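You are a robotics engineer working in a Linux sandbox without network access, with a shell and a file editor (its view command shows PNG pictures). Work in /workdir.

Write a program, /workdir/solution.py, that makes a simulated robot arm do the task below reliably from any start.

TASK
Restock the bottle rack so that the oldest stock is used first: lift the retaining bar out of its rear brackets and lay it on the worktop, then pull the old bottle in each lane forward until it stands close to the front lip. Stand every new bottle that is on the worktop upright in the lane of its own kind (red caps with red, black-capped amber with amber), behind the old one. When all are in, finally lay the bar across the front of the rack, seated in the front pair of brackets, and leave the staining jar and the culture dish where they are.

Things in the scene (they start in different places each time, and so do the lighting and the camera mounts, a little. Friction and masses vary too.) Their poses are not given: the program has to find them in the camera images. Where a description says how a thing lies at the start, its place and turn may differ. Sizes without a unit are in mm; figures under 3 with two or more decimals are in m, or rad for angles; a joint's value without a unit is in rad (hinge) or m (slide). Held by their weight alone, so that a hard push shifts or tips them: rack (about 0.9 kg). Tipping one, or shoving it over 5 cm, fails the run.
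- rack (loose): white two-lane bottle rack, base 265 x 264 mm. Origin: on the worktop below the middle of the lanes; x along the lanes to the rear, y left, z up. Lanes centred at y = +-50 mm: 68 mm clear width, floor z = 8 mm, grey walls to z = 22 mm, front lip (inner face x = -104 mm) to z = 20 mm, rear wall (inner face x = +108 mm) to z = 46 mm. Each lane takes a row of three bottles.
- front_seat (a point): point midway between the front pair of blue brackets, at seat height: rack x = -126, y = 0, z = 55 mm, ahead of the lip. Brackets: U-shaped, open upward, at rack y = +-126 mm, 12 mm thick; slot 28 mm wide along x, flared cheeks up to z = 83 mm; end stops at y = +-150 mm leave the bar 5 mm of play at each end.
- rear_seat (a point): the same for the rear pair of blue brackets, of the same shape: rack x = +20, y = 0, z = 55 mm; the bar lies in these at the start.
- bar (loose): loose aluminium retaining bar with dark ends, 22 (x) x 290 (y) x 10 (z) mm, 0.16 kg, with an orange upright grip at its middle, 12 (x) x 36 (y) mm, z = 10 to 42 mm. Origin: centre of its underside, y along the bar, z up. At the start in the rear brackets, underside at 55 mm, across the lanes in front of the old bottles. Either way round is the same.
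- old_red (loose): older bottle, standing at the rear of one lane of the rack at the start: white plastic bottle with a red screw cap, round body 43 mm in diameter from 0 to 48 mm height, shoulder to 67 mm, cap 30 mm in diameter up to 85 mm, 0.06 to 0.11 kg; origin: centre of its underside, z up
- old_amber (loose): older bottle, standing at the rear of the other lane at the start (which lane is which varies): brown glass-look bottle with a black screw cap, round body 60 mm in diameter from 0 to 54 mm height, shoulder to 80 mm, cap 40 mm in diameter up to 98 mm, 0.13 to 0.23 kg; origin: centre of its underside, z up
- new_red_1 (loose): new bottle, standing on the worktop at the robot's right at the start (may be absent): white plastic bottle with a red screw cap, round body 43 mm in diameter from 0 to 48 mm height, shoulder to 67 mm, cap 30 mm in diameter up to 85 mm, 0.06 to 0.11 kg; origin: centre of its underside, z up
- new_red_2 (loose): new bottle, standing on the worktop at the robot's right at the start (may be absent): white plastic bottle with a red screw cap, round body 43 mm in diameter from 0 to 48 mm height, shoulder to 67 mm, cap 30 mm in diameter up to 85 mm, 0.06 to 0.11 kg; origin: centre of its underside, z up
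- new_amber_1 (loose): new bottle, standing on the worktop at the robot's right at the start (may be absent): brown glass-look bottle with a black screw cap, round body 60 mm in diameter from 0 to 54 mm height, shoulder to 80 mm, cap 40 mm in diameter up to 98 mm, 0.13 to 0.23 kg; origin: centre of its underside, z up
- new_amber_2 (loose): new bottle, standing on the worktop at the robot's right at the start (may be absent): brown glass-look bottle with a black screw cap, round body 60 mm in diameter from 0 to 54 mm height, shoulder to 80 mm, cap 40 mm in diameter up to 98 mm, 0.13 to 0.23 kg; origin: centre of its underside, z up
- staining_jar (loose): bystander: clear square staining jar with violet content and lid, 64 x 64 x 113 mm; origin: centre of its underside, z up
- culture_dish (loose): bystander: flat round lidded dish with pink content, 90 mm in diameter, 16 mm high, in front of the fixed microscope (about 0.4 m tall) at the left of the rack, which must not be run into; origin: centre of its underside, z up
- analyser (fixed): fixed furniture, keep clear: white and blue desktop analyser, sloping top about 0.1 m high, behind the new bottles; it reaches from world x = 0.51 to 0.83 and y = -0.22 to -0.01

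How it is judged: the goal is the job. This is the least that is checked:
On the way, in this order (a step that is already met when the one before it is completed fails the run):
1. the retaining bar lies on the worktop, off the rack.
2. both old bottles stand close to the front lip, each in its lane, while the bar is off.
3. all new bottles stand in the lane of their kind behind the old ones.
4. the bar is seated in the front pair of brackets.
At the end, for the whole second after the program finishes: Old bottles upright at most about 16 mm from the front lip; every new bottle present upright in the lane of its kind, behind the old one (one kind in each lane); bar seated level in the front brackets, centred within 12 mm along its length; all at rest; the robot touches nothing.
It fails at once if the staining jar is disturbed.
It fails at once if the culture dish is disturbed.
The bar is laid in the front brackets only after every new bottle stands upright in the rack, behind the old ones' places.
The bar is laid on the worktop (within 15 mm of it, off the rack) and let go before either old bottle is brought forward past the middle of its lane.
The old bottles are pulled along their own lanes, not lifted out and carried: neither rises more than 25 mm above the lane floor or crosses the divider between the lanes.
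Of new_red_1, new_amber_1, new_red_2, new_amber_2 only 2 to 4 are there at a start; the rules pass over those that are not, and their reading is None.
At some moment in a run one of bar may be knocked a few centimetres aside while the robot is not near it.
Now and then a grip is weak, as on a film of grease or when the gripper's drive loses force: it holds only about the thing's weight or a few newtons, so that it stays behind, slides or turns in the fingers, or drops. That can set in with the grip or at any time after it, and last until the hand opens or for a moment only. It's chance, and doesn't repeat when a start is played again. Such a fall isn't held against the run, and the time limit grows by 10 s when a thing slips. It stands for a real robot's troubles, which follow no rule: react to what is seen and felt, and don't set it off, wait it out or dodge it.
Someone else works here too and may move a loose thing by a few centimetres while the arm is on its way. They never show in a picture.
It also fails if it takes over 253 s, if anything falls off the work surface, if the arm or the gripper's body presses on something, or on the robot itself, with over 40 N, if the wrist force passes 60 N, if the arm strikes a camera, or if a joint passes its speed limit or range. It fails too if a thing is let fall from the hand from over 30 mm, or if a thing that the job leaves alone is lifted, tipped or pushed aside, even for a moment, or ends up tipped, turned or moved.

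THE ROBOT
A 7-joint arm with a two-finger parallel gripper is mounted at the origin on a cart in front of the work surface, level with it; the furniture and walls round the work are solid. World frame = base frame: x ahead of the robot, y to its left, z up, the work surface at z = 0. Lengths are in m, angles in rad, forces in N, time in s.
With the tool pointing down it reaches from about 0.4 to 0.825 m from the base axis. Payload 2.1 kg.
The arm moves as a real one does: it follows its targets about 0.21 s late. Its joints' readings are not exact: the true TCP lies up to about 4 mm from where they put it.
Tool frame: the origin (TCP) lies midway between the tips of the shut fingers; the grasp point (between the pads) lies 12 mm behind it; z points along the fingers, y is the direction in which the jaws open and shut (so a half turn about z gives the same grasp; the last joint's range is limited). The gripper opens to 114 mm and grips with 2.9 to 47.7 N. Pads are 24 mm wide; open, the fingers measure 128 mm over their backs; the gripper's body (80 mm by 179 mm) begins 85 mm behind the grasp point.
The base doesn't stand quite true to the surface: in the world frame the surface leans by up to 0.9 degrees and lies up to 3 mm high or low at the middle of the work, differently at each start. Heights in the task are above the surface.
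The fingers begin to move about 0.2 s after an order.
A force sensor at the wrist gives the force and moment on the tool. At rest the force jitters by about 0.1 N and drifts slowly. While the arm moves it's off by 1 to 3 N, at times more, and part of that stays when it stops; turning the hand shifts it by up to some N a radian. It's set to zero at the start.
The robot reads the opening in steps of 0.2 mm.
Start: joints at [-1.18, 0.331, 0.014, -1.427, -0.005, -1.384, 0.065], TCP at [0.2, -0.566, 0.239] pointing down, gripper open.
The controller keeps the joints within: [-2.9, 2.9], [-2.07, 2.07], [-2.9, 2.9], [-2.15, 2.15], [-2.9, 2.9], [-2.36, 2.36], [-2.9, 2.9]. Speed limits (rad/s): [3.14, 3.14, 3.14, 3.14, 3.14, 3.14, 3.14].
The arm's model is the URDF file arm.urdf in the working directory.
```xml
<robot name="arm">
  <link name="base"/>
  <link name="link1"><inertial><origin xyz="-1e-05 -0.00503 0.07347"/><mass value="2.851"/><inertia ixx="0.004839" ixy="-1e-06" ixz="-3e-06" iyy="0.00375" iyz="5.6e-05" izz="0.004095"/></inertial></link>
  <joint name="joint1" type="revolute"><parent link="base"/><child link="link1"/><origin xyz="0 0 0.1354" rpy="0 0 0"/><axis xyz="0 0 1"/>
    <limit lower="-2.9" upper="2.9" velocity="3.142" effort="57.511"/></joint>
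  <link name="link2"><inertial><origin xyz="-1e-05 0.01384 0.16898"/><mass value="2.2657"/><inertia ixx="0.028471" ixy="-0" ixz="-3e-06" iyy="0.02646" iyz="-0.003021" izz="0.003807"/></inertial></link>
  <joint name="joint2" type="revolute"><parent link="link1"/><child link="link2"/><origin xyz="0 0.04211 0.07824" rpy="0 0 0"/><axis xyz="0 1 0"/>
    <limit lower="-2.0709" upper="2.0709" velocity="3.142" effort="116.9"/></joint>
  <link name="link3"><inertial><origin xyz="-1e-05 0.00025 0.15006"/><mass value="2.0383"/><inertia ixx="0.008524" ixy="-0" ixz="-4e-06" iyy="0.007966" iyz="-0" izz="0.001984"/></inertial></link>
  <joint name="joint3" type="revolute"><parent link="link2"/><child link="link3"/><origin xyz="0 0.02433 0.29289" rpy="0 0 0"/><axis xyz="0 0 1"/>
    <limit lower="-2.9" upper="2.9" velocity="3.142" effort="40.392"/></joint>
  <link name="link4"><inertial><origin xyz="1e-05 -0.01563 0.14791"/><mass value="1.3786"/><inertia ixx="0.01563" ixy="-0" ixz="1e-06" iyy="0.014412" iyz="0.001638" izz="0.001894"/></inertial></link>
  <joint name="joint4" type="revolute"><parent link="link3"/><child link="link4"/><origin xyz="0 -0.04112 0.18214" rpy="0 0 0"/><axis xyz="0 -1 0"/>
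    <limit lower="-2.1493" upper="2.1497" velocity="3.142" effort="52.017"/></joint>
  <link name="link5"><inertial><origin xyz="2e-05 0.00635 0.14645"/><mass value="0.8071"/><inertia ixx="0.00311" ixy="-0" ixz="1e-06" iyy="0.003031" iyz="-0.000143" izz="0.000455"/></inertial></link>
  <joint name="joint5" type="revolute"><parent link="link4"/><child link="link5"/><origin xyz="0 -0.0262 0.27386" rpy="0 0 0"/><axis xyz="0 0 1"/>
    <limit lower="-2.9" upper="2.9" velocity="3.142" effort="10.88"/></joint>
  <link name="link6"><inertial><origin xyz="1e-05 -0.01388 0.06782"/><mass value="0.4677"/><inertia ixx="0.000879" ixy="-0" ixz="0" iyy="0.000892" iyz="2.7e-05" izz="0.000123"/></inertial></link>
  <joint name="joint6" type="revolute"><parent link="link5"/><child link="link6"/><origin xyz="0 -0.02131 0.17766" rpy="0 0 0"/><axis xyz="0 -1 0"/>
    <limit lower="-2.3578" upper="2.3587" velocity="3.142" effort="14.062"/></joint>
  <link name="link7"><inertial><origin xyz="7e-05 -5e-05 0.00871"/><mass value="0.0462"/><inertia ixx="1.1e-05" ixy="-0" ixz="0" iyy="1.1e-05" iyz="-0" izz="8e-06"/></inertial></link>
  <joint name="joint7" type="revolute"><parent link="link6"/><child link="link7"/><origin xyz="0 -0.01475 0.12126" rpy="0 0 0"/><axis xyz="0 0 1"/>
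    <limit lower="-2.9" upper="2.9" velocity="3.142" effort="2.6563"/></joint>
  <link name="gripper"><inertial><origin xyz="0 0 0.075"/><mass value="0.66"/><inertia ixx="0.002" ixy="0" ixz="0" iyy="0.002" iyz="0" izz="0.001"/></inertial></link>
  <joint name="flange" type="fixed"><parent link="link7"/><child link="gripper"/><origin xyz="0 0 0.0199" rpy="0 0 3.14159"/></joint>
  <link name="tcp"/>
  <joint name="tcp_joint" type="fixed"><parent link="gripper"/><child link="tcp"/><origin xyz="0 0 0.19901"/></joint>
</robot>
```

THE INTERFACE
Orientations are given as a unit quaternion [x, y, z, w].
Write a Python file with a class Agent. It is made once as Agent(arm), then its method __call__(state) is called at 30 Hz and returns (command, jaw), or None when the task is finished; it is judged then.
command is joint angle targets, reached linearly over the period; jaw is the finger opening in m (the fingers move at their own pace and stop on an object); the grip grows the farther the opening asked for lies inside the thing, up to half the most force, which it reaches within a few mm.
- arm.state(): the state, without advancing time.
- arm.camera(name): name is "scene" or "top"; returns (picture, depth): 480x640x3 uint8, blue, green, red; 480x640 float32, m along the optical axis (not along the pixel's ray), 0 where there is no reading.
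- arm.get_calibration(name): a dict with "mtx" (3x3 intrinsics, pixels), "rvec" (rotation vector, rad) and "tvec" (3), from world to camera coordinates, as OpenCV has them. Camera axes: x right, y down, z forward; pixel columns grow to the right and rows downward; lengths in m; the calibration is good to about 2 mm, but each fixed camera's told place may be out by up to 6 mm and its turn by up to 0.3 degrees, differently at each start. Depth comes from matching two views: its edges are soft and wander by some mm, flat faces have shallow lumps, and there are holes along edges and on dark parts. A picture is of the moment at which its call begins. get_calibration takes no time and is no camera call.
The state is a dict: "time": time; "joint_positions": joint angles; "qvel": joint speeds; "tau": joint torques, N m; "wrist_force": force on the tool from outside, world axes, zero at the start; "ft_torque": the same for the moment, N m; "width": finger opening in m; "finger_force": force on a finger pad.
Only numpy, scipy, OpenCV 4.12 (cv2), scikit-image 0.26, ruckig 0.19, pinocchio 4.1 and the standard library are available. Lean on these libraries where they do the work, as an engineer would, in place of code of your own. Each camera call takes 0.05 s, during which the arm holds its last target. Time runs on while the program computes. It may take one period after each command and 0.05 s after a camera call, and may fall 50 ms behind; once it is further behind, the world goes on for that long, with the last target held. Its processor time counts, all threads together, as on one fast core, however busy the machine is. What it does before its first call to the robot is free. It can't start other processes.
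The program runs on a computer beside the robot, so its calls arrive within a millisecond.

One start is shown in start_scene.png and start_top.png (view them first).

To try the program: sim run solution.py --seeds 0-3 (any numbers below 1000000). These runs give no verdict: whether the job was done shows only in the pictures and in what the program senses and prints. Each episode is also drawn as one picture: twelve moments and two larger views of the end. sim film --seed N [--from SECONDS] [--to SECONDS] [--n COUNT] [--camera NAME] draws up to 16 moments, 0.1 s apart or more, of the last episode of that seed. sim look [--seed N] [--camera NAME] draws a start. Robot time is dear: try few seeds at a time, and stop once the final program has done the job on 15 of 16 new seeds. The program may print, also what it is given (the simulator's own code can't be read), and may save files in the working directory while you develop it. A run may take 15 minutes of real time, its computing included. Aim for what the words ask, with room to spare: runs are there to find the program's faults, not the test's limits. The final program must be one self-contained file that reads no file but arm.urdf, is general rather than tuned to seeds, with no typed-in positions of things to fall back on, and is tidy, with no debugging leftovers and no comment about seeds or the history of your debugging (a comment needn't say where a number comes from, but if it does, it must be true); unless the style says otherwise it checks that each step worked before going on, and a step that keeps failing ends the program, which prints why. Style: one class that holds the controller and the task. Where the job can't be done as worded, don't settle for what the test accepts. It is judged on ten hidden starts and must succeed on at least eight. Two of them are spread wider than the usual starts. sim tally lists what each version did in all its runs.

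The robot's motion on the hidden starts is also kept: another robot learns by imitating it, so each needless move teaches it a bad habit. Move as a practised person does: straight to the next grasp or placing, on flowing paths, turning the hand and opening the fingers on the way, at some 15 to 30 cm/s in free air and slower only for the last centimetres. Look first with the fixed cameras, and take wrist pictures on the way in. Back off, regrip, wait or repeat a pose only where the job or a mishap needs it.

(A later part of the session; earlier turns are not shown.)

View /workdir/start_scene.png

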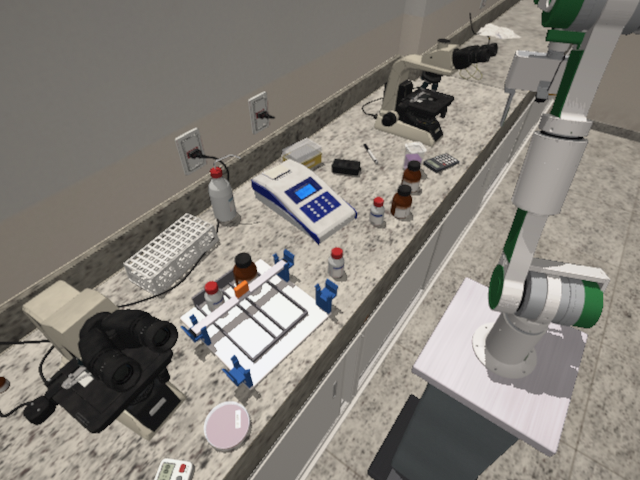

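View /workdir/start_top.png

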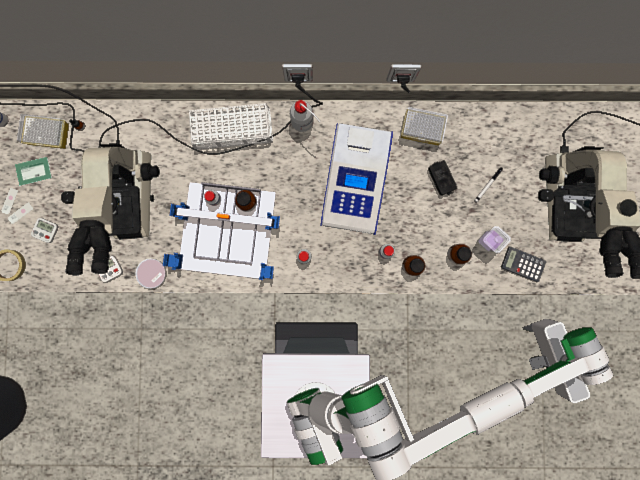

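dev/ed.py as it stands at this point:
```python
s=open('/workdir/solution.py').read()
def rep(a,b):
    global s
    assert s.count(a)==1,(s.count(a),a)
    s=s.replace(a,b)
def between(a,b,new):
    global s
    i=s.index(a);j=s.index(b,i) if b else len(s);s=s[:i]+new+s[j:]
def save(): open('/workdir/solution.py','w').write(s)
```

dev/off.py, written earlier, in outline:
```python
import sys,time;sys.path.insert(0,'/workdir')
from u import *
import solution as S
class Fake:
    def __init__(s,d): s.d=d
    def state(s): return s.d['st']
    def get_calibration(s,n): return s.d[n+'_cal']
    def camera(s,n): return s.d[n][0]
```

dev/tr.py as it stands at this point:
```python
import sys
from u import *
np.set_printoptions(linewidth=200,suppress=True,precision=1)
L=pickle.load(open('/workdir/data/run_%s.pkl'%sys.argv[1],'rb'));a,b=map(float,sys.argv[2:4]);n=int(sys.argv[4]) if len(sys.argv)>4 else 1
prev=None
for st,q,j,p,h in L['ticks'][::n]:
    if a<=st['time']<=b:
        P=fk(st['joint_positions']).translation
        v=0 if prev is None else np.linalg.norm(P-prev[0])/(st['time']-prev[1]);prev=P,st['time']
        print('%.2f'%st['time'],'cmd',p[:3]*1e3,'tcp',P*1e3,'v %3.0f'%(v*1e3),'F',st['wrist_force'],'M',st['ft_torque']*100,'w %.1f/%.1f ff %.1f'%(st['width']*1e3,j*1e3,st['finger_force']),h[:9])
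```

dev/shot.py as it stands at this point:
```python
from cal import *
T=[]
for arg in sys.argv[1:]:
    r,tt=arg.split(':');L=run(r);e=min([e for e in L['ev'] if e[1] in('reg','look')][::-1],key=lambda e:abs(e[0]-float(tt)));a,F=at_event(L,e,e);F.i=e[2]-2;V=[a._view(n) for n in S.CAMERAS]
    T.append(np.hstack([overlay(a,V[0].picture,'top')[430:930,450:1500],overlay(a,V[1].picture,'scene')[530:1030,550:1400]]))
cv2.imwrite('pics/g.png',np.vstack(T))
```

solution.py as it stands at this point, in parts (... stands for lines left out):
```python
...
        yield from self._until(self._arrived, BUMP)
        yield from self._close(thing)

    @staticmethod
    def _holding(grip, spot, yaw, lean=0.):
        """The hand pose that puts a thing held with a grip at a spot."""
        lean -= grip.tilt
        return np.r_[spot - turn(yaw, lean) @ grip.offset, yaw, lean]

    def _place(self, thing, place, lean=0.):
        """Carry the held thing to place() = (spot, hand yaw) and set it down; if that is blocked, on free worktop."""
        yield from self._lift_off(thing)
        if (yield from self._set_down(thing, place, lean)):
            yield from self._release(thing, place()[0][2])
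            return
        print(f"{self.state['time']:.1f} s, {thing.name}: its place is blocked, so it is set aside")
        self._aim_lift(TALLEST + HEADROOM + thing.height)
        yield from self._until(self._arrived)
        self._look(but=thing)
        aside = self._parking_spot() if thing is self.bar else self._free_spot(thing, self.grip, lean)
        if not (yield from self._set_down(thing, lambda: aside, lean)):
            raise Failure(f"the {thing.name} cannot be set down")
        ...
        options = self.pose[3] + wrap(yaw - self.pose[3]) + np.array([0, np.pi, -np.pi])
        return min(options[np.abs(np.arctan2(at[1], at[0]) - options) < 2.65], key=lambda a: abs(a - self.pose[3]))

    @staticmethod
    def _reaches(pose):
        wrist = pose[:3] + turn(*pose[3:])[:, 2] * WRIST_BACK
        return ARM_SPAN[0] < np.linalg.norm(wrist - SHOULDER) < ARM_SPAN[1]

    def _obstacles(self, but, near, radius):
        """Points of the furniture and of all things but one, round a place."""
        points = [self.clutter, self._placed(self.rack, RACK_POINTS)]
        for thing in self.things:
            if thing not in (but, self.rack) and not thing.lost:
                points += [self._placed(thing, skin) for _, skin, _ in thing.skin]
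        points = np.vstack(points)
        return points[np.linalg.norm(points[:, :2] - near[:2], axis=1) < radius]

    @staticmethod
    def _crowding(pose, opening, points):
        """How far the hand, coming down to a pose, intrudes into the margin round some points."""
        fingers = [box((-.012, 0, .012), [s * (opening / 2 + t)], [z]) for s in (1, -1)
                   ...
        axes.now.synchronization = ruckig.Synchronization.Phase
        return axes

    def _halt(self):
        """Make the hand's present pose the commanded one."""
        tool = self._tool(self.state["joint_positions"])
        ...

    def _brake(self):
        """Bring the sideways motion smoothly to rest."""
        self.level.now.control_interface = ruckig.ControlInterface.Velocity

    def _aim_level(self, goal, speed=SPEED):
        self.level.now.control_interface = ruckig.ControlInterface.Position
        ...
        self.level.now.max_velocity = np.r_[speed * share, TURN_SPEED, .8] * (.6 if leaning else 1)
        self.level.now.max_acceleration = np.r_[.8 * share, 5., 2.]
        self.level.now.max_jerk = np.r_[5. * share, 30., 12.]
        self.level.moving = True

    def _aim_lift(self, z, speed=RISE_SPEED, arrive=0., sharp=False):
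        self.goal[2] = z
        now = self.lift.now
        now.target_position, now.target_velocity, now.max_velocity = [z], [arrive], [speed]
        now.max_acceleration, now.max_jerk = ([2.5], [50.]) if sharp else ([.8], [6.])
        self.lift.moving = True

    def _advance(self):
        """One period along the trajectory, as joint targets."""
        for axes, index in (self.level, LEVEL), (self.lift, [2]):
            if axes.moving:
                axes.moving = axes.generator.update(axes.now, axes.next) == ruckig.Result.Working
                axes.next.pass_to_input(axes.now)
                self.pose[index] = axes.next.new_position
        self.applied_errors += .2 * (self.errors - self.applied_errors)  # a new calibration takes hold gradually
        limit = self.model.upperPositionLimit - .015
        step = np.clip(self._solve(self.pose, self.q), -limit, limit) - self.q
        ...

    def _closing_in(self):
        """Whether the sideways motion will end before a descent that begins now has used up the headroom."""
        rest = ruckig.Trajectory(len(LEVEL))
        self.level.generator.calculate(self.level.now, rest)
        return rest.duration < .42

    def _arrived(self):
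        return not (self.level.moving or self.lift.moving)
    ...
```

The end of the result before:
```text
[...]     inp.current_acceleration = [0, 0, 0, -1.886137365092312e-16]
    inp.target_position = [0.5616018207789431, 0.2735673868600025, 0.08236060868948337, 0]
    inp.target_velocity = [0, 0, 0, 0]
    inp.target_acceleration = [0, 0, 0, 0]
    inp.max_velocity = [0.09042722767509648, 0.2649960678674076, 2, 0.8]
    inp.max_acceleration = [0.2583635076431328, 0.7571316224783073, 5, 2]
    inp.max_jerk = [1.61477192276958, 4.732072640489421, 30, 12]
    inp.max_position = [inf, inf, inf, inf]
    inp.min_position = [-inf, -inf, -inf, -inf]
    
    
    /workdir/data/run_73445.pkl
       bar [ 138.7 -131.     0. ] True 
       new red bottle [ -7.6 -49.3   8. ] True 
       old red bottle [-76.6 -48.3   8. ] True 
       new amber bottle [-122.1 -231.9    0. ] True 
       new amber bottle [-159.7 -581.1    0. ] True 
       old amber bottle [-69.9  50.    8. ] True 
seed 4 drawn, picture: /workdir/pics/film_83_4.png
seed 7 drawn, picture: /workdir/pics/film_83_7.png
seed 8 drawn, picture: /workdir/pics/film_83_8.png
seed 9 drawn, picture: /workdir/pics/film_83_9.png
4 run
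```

```bash
cd /workdir/dev; python3 - <<'E'
from ed import *
between('''    @staticmethod
    def _axes(count):''','''    def _halt(self):''','''    @staticmethod
    def _axes(count):
        return Record(generator=ruckig.Ruckig(count), now=ruckig.InputParameter(count), path=ruckig.Trajectory(count),
                      clock=0., moving=False)

    @staticmethod
    def _replan(axes):
        """A straight jerk-limited path from the present motion, or failing that one with independent axes."""
        axes.clock, axes.moving = 0., True
        try:
            axes.now.synchronization = ruckig.Synchronization.Phase
            axes.generator.calculate(axes.now, axes.path)
        except ruckig.RuckigError:
            axes.now.synchronization = ruckig.Synchronization.No
            axes.generator.calculate(axes.now, axes.path)

''')
rep('''        self.level.now.control_interface = ruckig.ControlInterface.Velocity
''','''        if self.level.moving:
            self.level.now.control_interface = ruckig.ControlInterface.Velocity
            self._replan(self.level)
''')
rep("        self.level.moving = True\n","        self._replan(self.level)\n")
rep("        self.lift.moving = True\n","        self._replan(self.lift)\n")
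rep('''                axes.moving = axes.generator.update(axes.now, axes.next) == ruckig.Result.Working
                axes.next.pass_to_input(axes.now)
                self.pose[index] = axes.next.new_position
''','''                axes.clock += PERIOD
                axes.moving, now = axes.clock < axes.path.duration, axes.now
                motion = np.round(axes.path.at_time(axes.clock), 9)
                now.current_position, now.current_velocity, now.current_acceleration = motion
                self.pose[index] = motion[0]
''')
rep('''        rest = ruckig.Trajectory(len(LEVEL))
        self.level.generator.calculate(self.level.now, rest)
        return rest.duration < .42
''','''        return self.level.path.duration - self.level.clock < .42
''')
save()
E
cd ..; cat > dev/fuzz.py <<'E'
from off import *
d=load(0);a=S.Agent(Fake(d));a.state=d['st'];a.q=np.array(d['st']['joint_positions']);a.applied_errors=a.errors.copy();a._solve=lambda p,q:q;a._halt()
g=np.random.default_rng(0);bad=0;goal=np.array([.5,0,0,0,0.]);worst=0
for k in range(40000):
    r=g.random()
    try:
        if r<.3: goal=np.r_[g.uniform(.3,.8),g.uniform(-.5,.4),0,g.uniform(-2,2),g.choice([0,0,g.uniform(-1,1)])];a._aim_level(goal,g.choice([.28,.16,.08]))
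        elif r<.6: goal=goal+g.normal(size=5)*[1,1,0,1,0]*g.choice([0,1e-7,1e-4,.002,.03]);a._aim_level(goal)
        elif r<.65: a._brake()
        else: a._aim_lift(g.choice([.141,.171,g.uniform(0,.3)]),g.choice([.22,.1,.04,.018]),sharp=g.random()<.1) if g.random()<.7 else a._aim_lift(g.uniform(0,.1),arrive=-g.choice([.04,.018]))
    except Exception as e: bad+=1;print(str(e)[:900]) if bad<3 else 0
    for _ in range(g.choice([0,1,5,20,40])):
        p=a.pose.copy();a._advance();worst=max(worst,np.linalg.norm((a.pose-p)[:2])*30)
print(bad,worst)
E
python3 dev/fuzz.py; python3 - <<'E'
import pickle,glob,numpy as np
for f in sorted(glob.glob('/workdir/data/run_*.pkl')):
    T=pickle.load(open(f,'rb'))['ticks'];out=[];k=3;t0=0
    while k<len(T):
        if T[k][4] and not T[k-1][4]: t0=T[k][0]['time']
        if T[k][4] and T[k-3][4] and T[k][0]['finger_force']<15:
            j=k
            while j<len(T) and T[j][4] and T[j][0]['finger_force']<21:j+=1
            out.append('%.1f(+%.2f) %s n%d min%.0f'%(T[k][0]['time'],T[k][0]['time']-t0,T[k][4][:7],j-k,min(t[0]['finger_force'] for t in T[k:j])));k=j-1
        k+=1
    print(f[-10:],out)
E
python3 dev/tr.py 9548 82.8 84.4 | cut -c1-150
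```

```bash
cd /workdir; python3 dev/shot.py 48499:34 48499:44 48499:53 48499:62
```

View /workdir/pics/g.png

```text
0 0.41782947278268456
_11894.pkl ['25.4(+1.70) new amb n10 min0']
_13842.pkl []
_18871.pkl []
_26226.pkl []
_27927.pkl ['4.8(+0.20) new red n58 min1']
_31362.pkl ['43.4(+0.20) bar n11 min0']
_31363.pkl []
_32368.pkl ['11.8(+0.23) old amb n32 min8', '55.3(+1.00) bar n2 min13']
_33718.pkl ['30.6(+0.20) new red n13 min2']
_39474.pkl []
_44802.pkl []
_48499.pkl ['30.5(+1.67) new red n10 min0']
_62548.pkl []
_68999.pkl []
_69467.pkl ['53.2(+0.20) bar n17 min12']
_69728.pkl []
_73445.pkl ['28.8(+1.63) new amb n10 min0']
_82162.pkl []
_92069.pkl ['47.9(+0.20) new red n13 min7']
n_9548.pkl ['15.8(+0.50) old amb n2 min11', '23.4(+1.53) new red n10 min0', '83.1(+0.23) bar n14 min5']
n_9735.pkl ['40.1(+0.17) new amb n11 min7']
n_drop.pkl []
82.83 cmd [754.4 177.4  30. ] tcp [753.9 177.4  17.4] v   0 F [ 3.4  0.5 -0.1] M [ 2.7 -2.  -4.2] w 41.0/29.0 ff 0.0 
82.86 cmd [754.4 177.4  30. ] tcp [753.9 177.4  17.3] v   5 F [ 3.2  1.1 -0.6] M [-18.2  -4.7  -3.8] w 36.6/29.0 ff 1.2 bar
82.89 cmd [754.4 177.4  30.3] tcp [753.9 177.2  17.3] v   4 F [3.6 0.4 0.3] M [-9.3 -2.3 -2.9] w 35.9/29.0 ff 23.9 bar
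82.92 cmd [754.4 177.4  31. ] tcp [753.9 177.2  17.3] v   0 F [3.4 0.4 0.7] M [-9.3 -1.8 -4.3] w 35.9/29.0 ff 23.9 bar
82.96 cmd [754.4 177.4  32.4] tcp [753.9 177.2  17.3] v   0 F [3.4 0.5 0.6] M [-9.8 -1.3 -3.2] w 35.9/29.0 ff 23.8 bar
82.99 cmd [754.4 177.4  34.6] tcp [753.9 177.2  17.3] v   0 F [3.4 0.4 0.7] M [-9.8 -2.5 -4.8] w 35.9/29.0 ff 23.9 bar
83.03 cmd [754.4 177.4  37.7] tcp [753.9 177.2  17.3] v   0 F [3.5 0.4 0.5] M [-8.8 -3.4 -2.8] w 35.9/29.0 ff 23.8 bar
83.06 cmd [754.4 177.4  41.7] tcp [753.9 177.2  17.3] v   0 F [3.5 0.3 0.5] M [-9.2 -2.6 -3. ] w 35.9/29.0 ff 23.9 bar
83.09 cmd [754.4 177.4  46.6] tcp [753.9 177.2  17.3] v   0 F [3.8 0.4 0.3] M [-6.1 -9.7 -4.3] w 35.9/29.0 ff 10.8 bar
83.12 cmd [754.4 177.4  52.1] tcp [753.4 177.2  17.3] v  13 F [ 4.6 -0.  -0. ] M [ -4.3 -14.8  -4.5] w 35.9/29.0 ff 8.9 bar
83.16 cmd [754.4 177.4  56.6] tcp [752.3 176.9  17.3] v  34 F [ 3.6  0.6 -0.2] M [-4.4 -9.9 -3.8] w 35.9/29.0 ff 8.4 bar
83.19 cmd [754.4 177.4  58.6] tcp [751.  176.6  17.4] v  41 F [ 3.3  0.  -1.5] M [-4.4 -6.4 -2.8] w 35.9/29.0 ff 8.3 bar
83.22 cmd [754.4 177.4  57.8] tcp [749.7 176.3  18.6] v  52 F [ 3.1  0.5 -2. ] M [-5.4 -1.5 -3.6] w 35.9/29.0 ff 8.3 bar
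83.26 cmd [754.4 177.4  55. ] tcp [748.9 176.1  21.2] v  82 F [ 3.4  0.9 -1.8] M [-2.2 -1.9 -3.9] w 35.9/29.0 ff 8.3 bar
83.29 cmd [754.4 177.4  51.7] tcp [748.8 176.   24.9] v 110 F [ 2.7 -0.1 -1.4] M [ 1.2 -1.2 -2.1] w 35.9/29.0 ff 8.3 bar
83.33 cmd [754.4 177.4  48.3] tcp [749.1 176.   28.8] v 118 F [3.  0.3 0.2] M [-2.5 -0.1 -1.5] w 35.9/29.0 ff 8.3 bar
83.36 cmd [754.4 177.4  45. ] tcp [750.2 176.3  32.1] v 104 F [4.1 0.6 0. ] M [-2.5 -1.1 -2.6] w 35.9/29.0 ff 8.3 bar
83.39 cmd [754.4 177.4  41.7] tcp [751.4 176.6  34.3] v  76 F [3.6 0.  0.3] M [-0.6  0.1 -2.5] w 35.6/29.0 ff 8.3 bar
83.42 cmd [754.4 177.4  38.3] tcp [752.1 176.7  35.4] v  39 F [4.  0.3 0. ] M [-0.8 -1.1 -3. ] w 35.2/29.0 ff 8.3 bar
83.46 cmd [754.4 177.4  35. ] tcp [752.3 176.7  35.6] v   8 F [ 3.3 -0.   3.3] M [ 4.4  1.5 -3. ] w 34.5/29.0 ff 10.1 bar
83.49 cmd [753.5 176.7  49.6] tcp [752.8 176.5  36.1] v  24 F [ 2.  -0.4  8.8] M [-2.7 15.6 -3.9] w 32.9/29.0 ff 6.5 bar
83.53 cmd [753.5 176.7  49.6] tcp [754.7 176.9  36.6] v  58 F [4.2 0.8 9.6] M [-1.8  5.  -3.5] w 31.0/29.0 ff 5.1 bar
83.56 cmd [753.5 176.7  49.6] tcp [755.5 176.8  36.7] v  25 F [ 3.6  0.1 10.7] M [ 0.7 10.5 -3.8] w 30.1/52.0 ff 6.0 
83.59 cmd [753.5 176.7  49.6] tcp [755.7 176.9  36.8] v   9 F [3.4 0.2 9.4] M [-0.6  6.2 -3.8] w 29.6/52.0 ff 5.2 
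83.62 cmd [753.5 176.7  49.6] tcp [755.8 176.9  37. ] v   4 F [3.4 0.  7.4] M [-5.3  1.  -4.4] w 29.4/52.0 ff 4.2 
83.66 cmd [753.5 176.7  49.6] tcp [755.7 176.9  37. ] v   3 F [3.5 0.2 6. ] M [-3.3 -1.4 -2.4] w 29.1/52.0 ff 3.5 
83.69 cmd [753.5 176.7  49.6] tcp [755.7 176.8  37.1] v   2 F [ 3.5 -0.   5.3] M [ 0.9  0.  -3. ] w 29.1/52.0 ff 3.0 
83.72 cmd [753.5 176.7  49.6] tcp [755.7 176.6  37.1] v   7 F [ 3.5 -0.1  4.8] M [-5.  -3.5 -4.4] w 29.1/52.0 ff 2.6 
83.76 cmd [753.5 176.7  49.9] tcp [755.6 176.5  37.2] v   3 F [3.4 0.1 4.5] M [ 0.5 -1.5 -3.5] w 29.1/52.0 ff 2.3 
83.79 cmd [753.5 176.7  50.6] tcp [755.6 176.   37.1] v  16 F [ 3.1 -0.6  3.3] M [-10.5  -6.8  -3.1] w 30.5/52.0 ff 2.0 
83.83 cmd [753.5 176.7  52. ] tcp [755.7 174.6  37.3] v  43 F [3.7 0.1 2.7] M [-11.7  -6.1  -3.4] w 33.6/52.0 ff 1.6 
83.86 cmd [753.5 176.7  54.2] tcp [755.7 173.3  37.3] v  37 F [ 4.3 -2.   2.2] M [-29.7 -11.4  -2.8] w 37.3/52.0 ff 1.4 
83.89 cmd [753.5 176.7  57.3] tcp [755.2 173.6  37.3] v  18 F [ 3.8 -0.1  3. ] M [-10.2  -4.   -4.6] w 41.5/52.0 ff 1.6 
83.92 cmd [753.5 176.7  61.3] tcp [754.7 173.8  37.2] v  17 F [ 4.5 -0.7  2.8] M [-16.6  -6.4  -3.3] w 45.9/52.0 ff 1.5 
83.96 cmd [753.5 176.7  66.2] tcp [754.  174.7  37.2] v  33 F [ 3.8 -0.5  1.9] M [-13.4  -5.3  -2.3] w 48.9/52.0 ff 1.0 
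83.99 cmd [753.5 176.7  72. ] tcp [753.2 176.6  37.2] v  62 F [3.4 0.1 0.5] M [-4.3 -4.  -1.6] w 50.6/52.0 ff 0.1 
84.03 cmd [753.5 176.7  78.4] tcp [752.2 177.2  37.7] v  36 F [ 3.1  0.2 -0.8] M [-2.5 -3.3 -4.1] w 51.3/52.0 ff 0.0 
84.06 cmd [753.5 176.7  85.4] tcp [751.2 177.9  39.1] v  55 F [ 2.7  1.3 -1.1] M [ 7.3  2.2 -4.6] w 51.7/52.0 ff 0.0 
84.09 cmd [753.5 176.7  92.7] tcp [750.8 178.   41.6] v  77 F [ 3.2 -0.4 -1.4] M [-5.4 -2.4 -2.8] w 51.7/52.0 ff 0.0 
84.12 cmd [753.5 176.7 100. ] tcp [750.7 178.7  45.2] v 110 F [ 2.8  0.6 -1. ] M [ 5.8 -0.9 -4.5] w 52.0/52.0 ff 0.0 
84.16 cmd [753.5 176.7 107.4] tcp [751.  179.1  49.7] v 136 F [ 3.6  0.  -0.8] M [ 6.2 -1.7 -3.1] w 52.0/52.0 ff 0.0 
84.19 cmd [753.5 176.7 114.7] tcp [751.7 179.   55. ] v 159 F [ 2.1 -0.3 -0.5] M [ 5.2 -1.9 -3. ] w 52.0/52.0 ff 0.0 
84.22 cmd [753.5 176.7 122. ] tcp [752.3 178.4  60.9] v 180 F [ 4.1 -0.2 -0.7] M [-2.2 -2.8 -4.2] w 52.0/52.0 ff 0.0 
84.26 cmd [753.5 176.7 129.4] tcp [752.7 178.1  67.2] v 191 F [3.2 0.  1.4] M [ 1.6 -3.4 -4.2] w 52.0/52.0 ff 0.0 
84.29 cmd [753.5 176.7 136.7] tcp [753.1 177.7  73.8] v 198 F [ 4.4 -0.6  1.5] M [ 0.8 -3.8 -3.5] w 52.0/52.0 ff 0.0 
84.33 cmd [753.5 176.7 144. ] tcp [753.4 177.5  80.6] v 203 F [4.6 0.5 0.3] M [ 1.2 -3.1 -3.1] w 52.0/52.0 ff 0.0 
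84.36 cmd [753.5 176.7 151. ] tcp [753.7 177.2  87.4] v 206 F [ 3.  -0.6  0.8] M [ 0.8 -2.  -3.8] w 52.0/52.0 ff 0.0 
84.39 cmd [753.5 176.7 157.6] tcp [753.9 177.   94.4] v 209 F [ 3.9  0.2 -0.2] M [ 1.8 -3.  -3.3] w 52.0/52.0 ff 0.0
```

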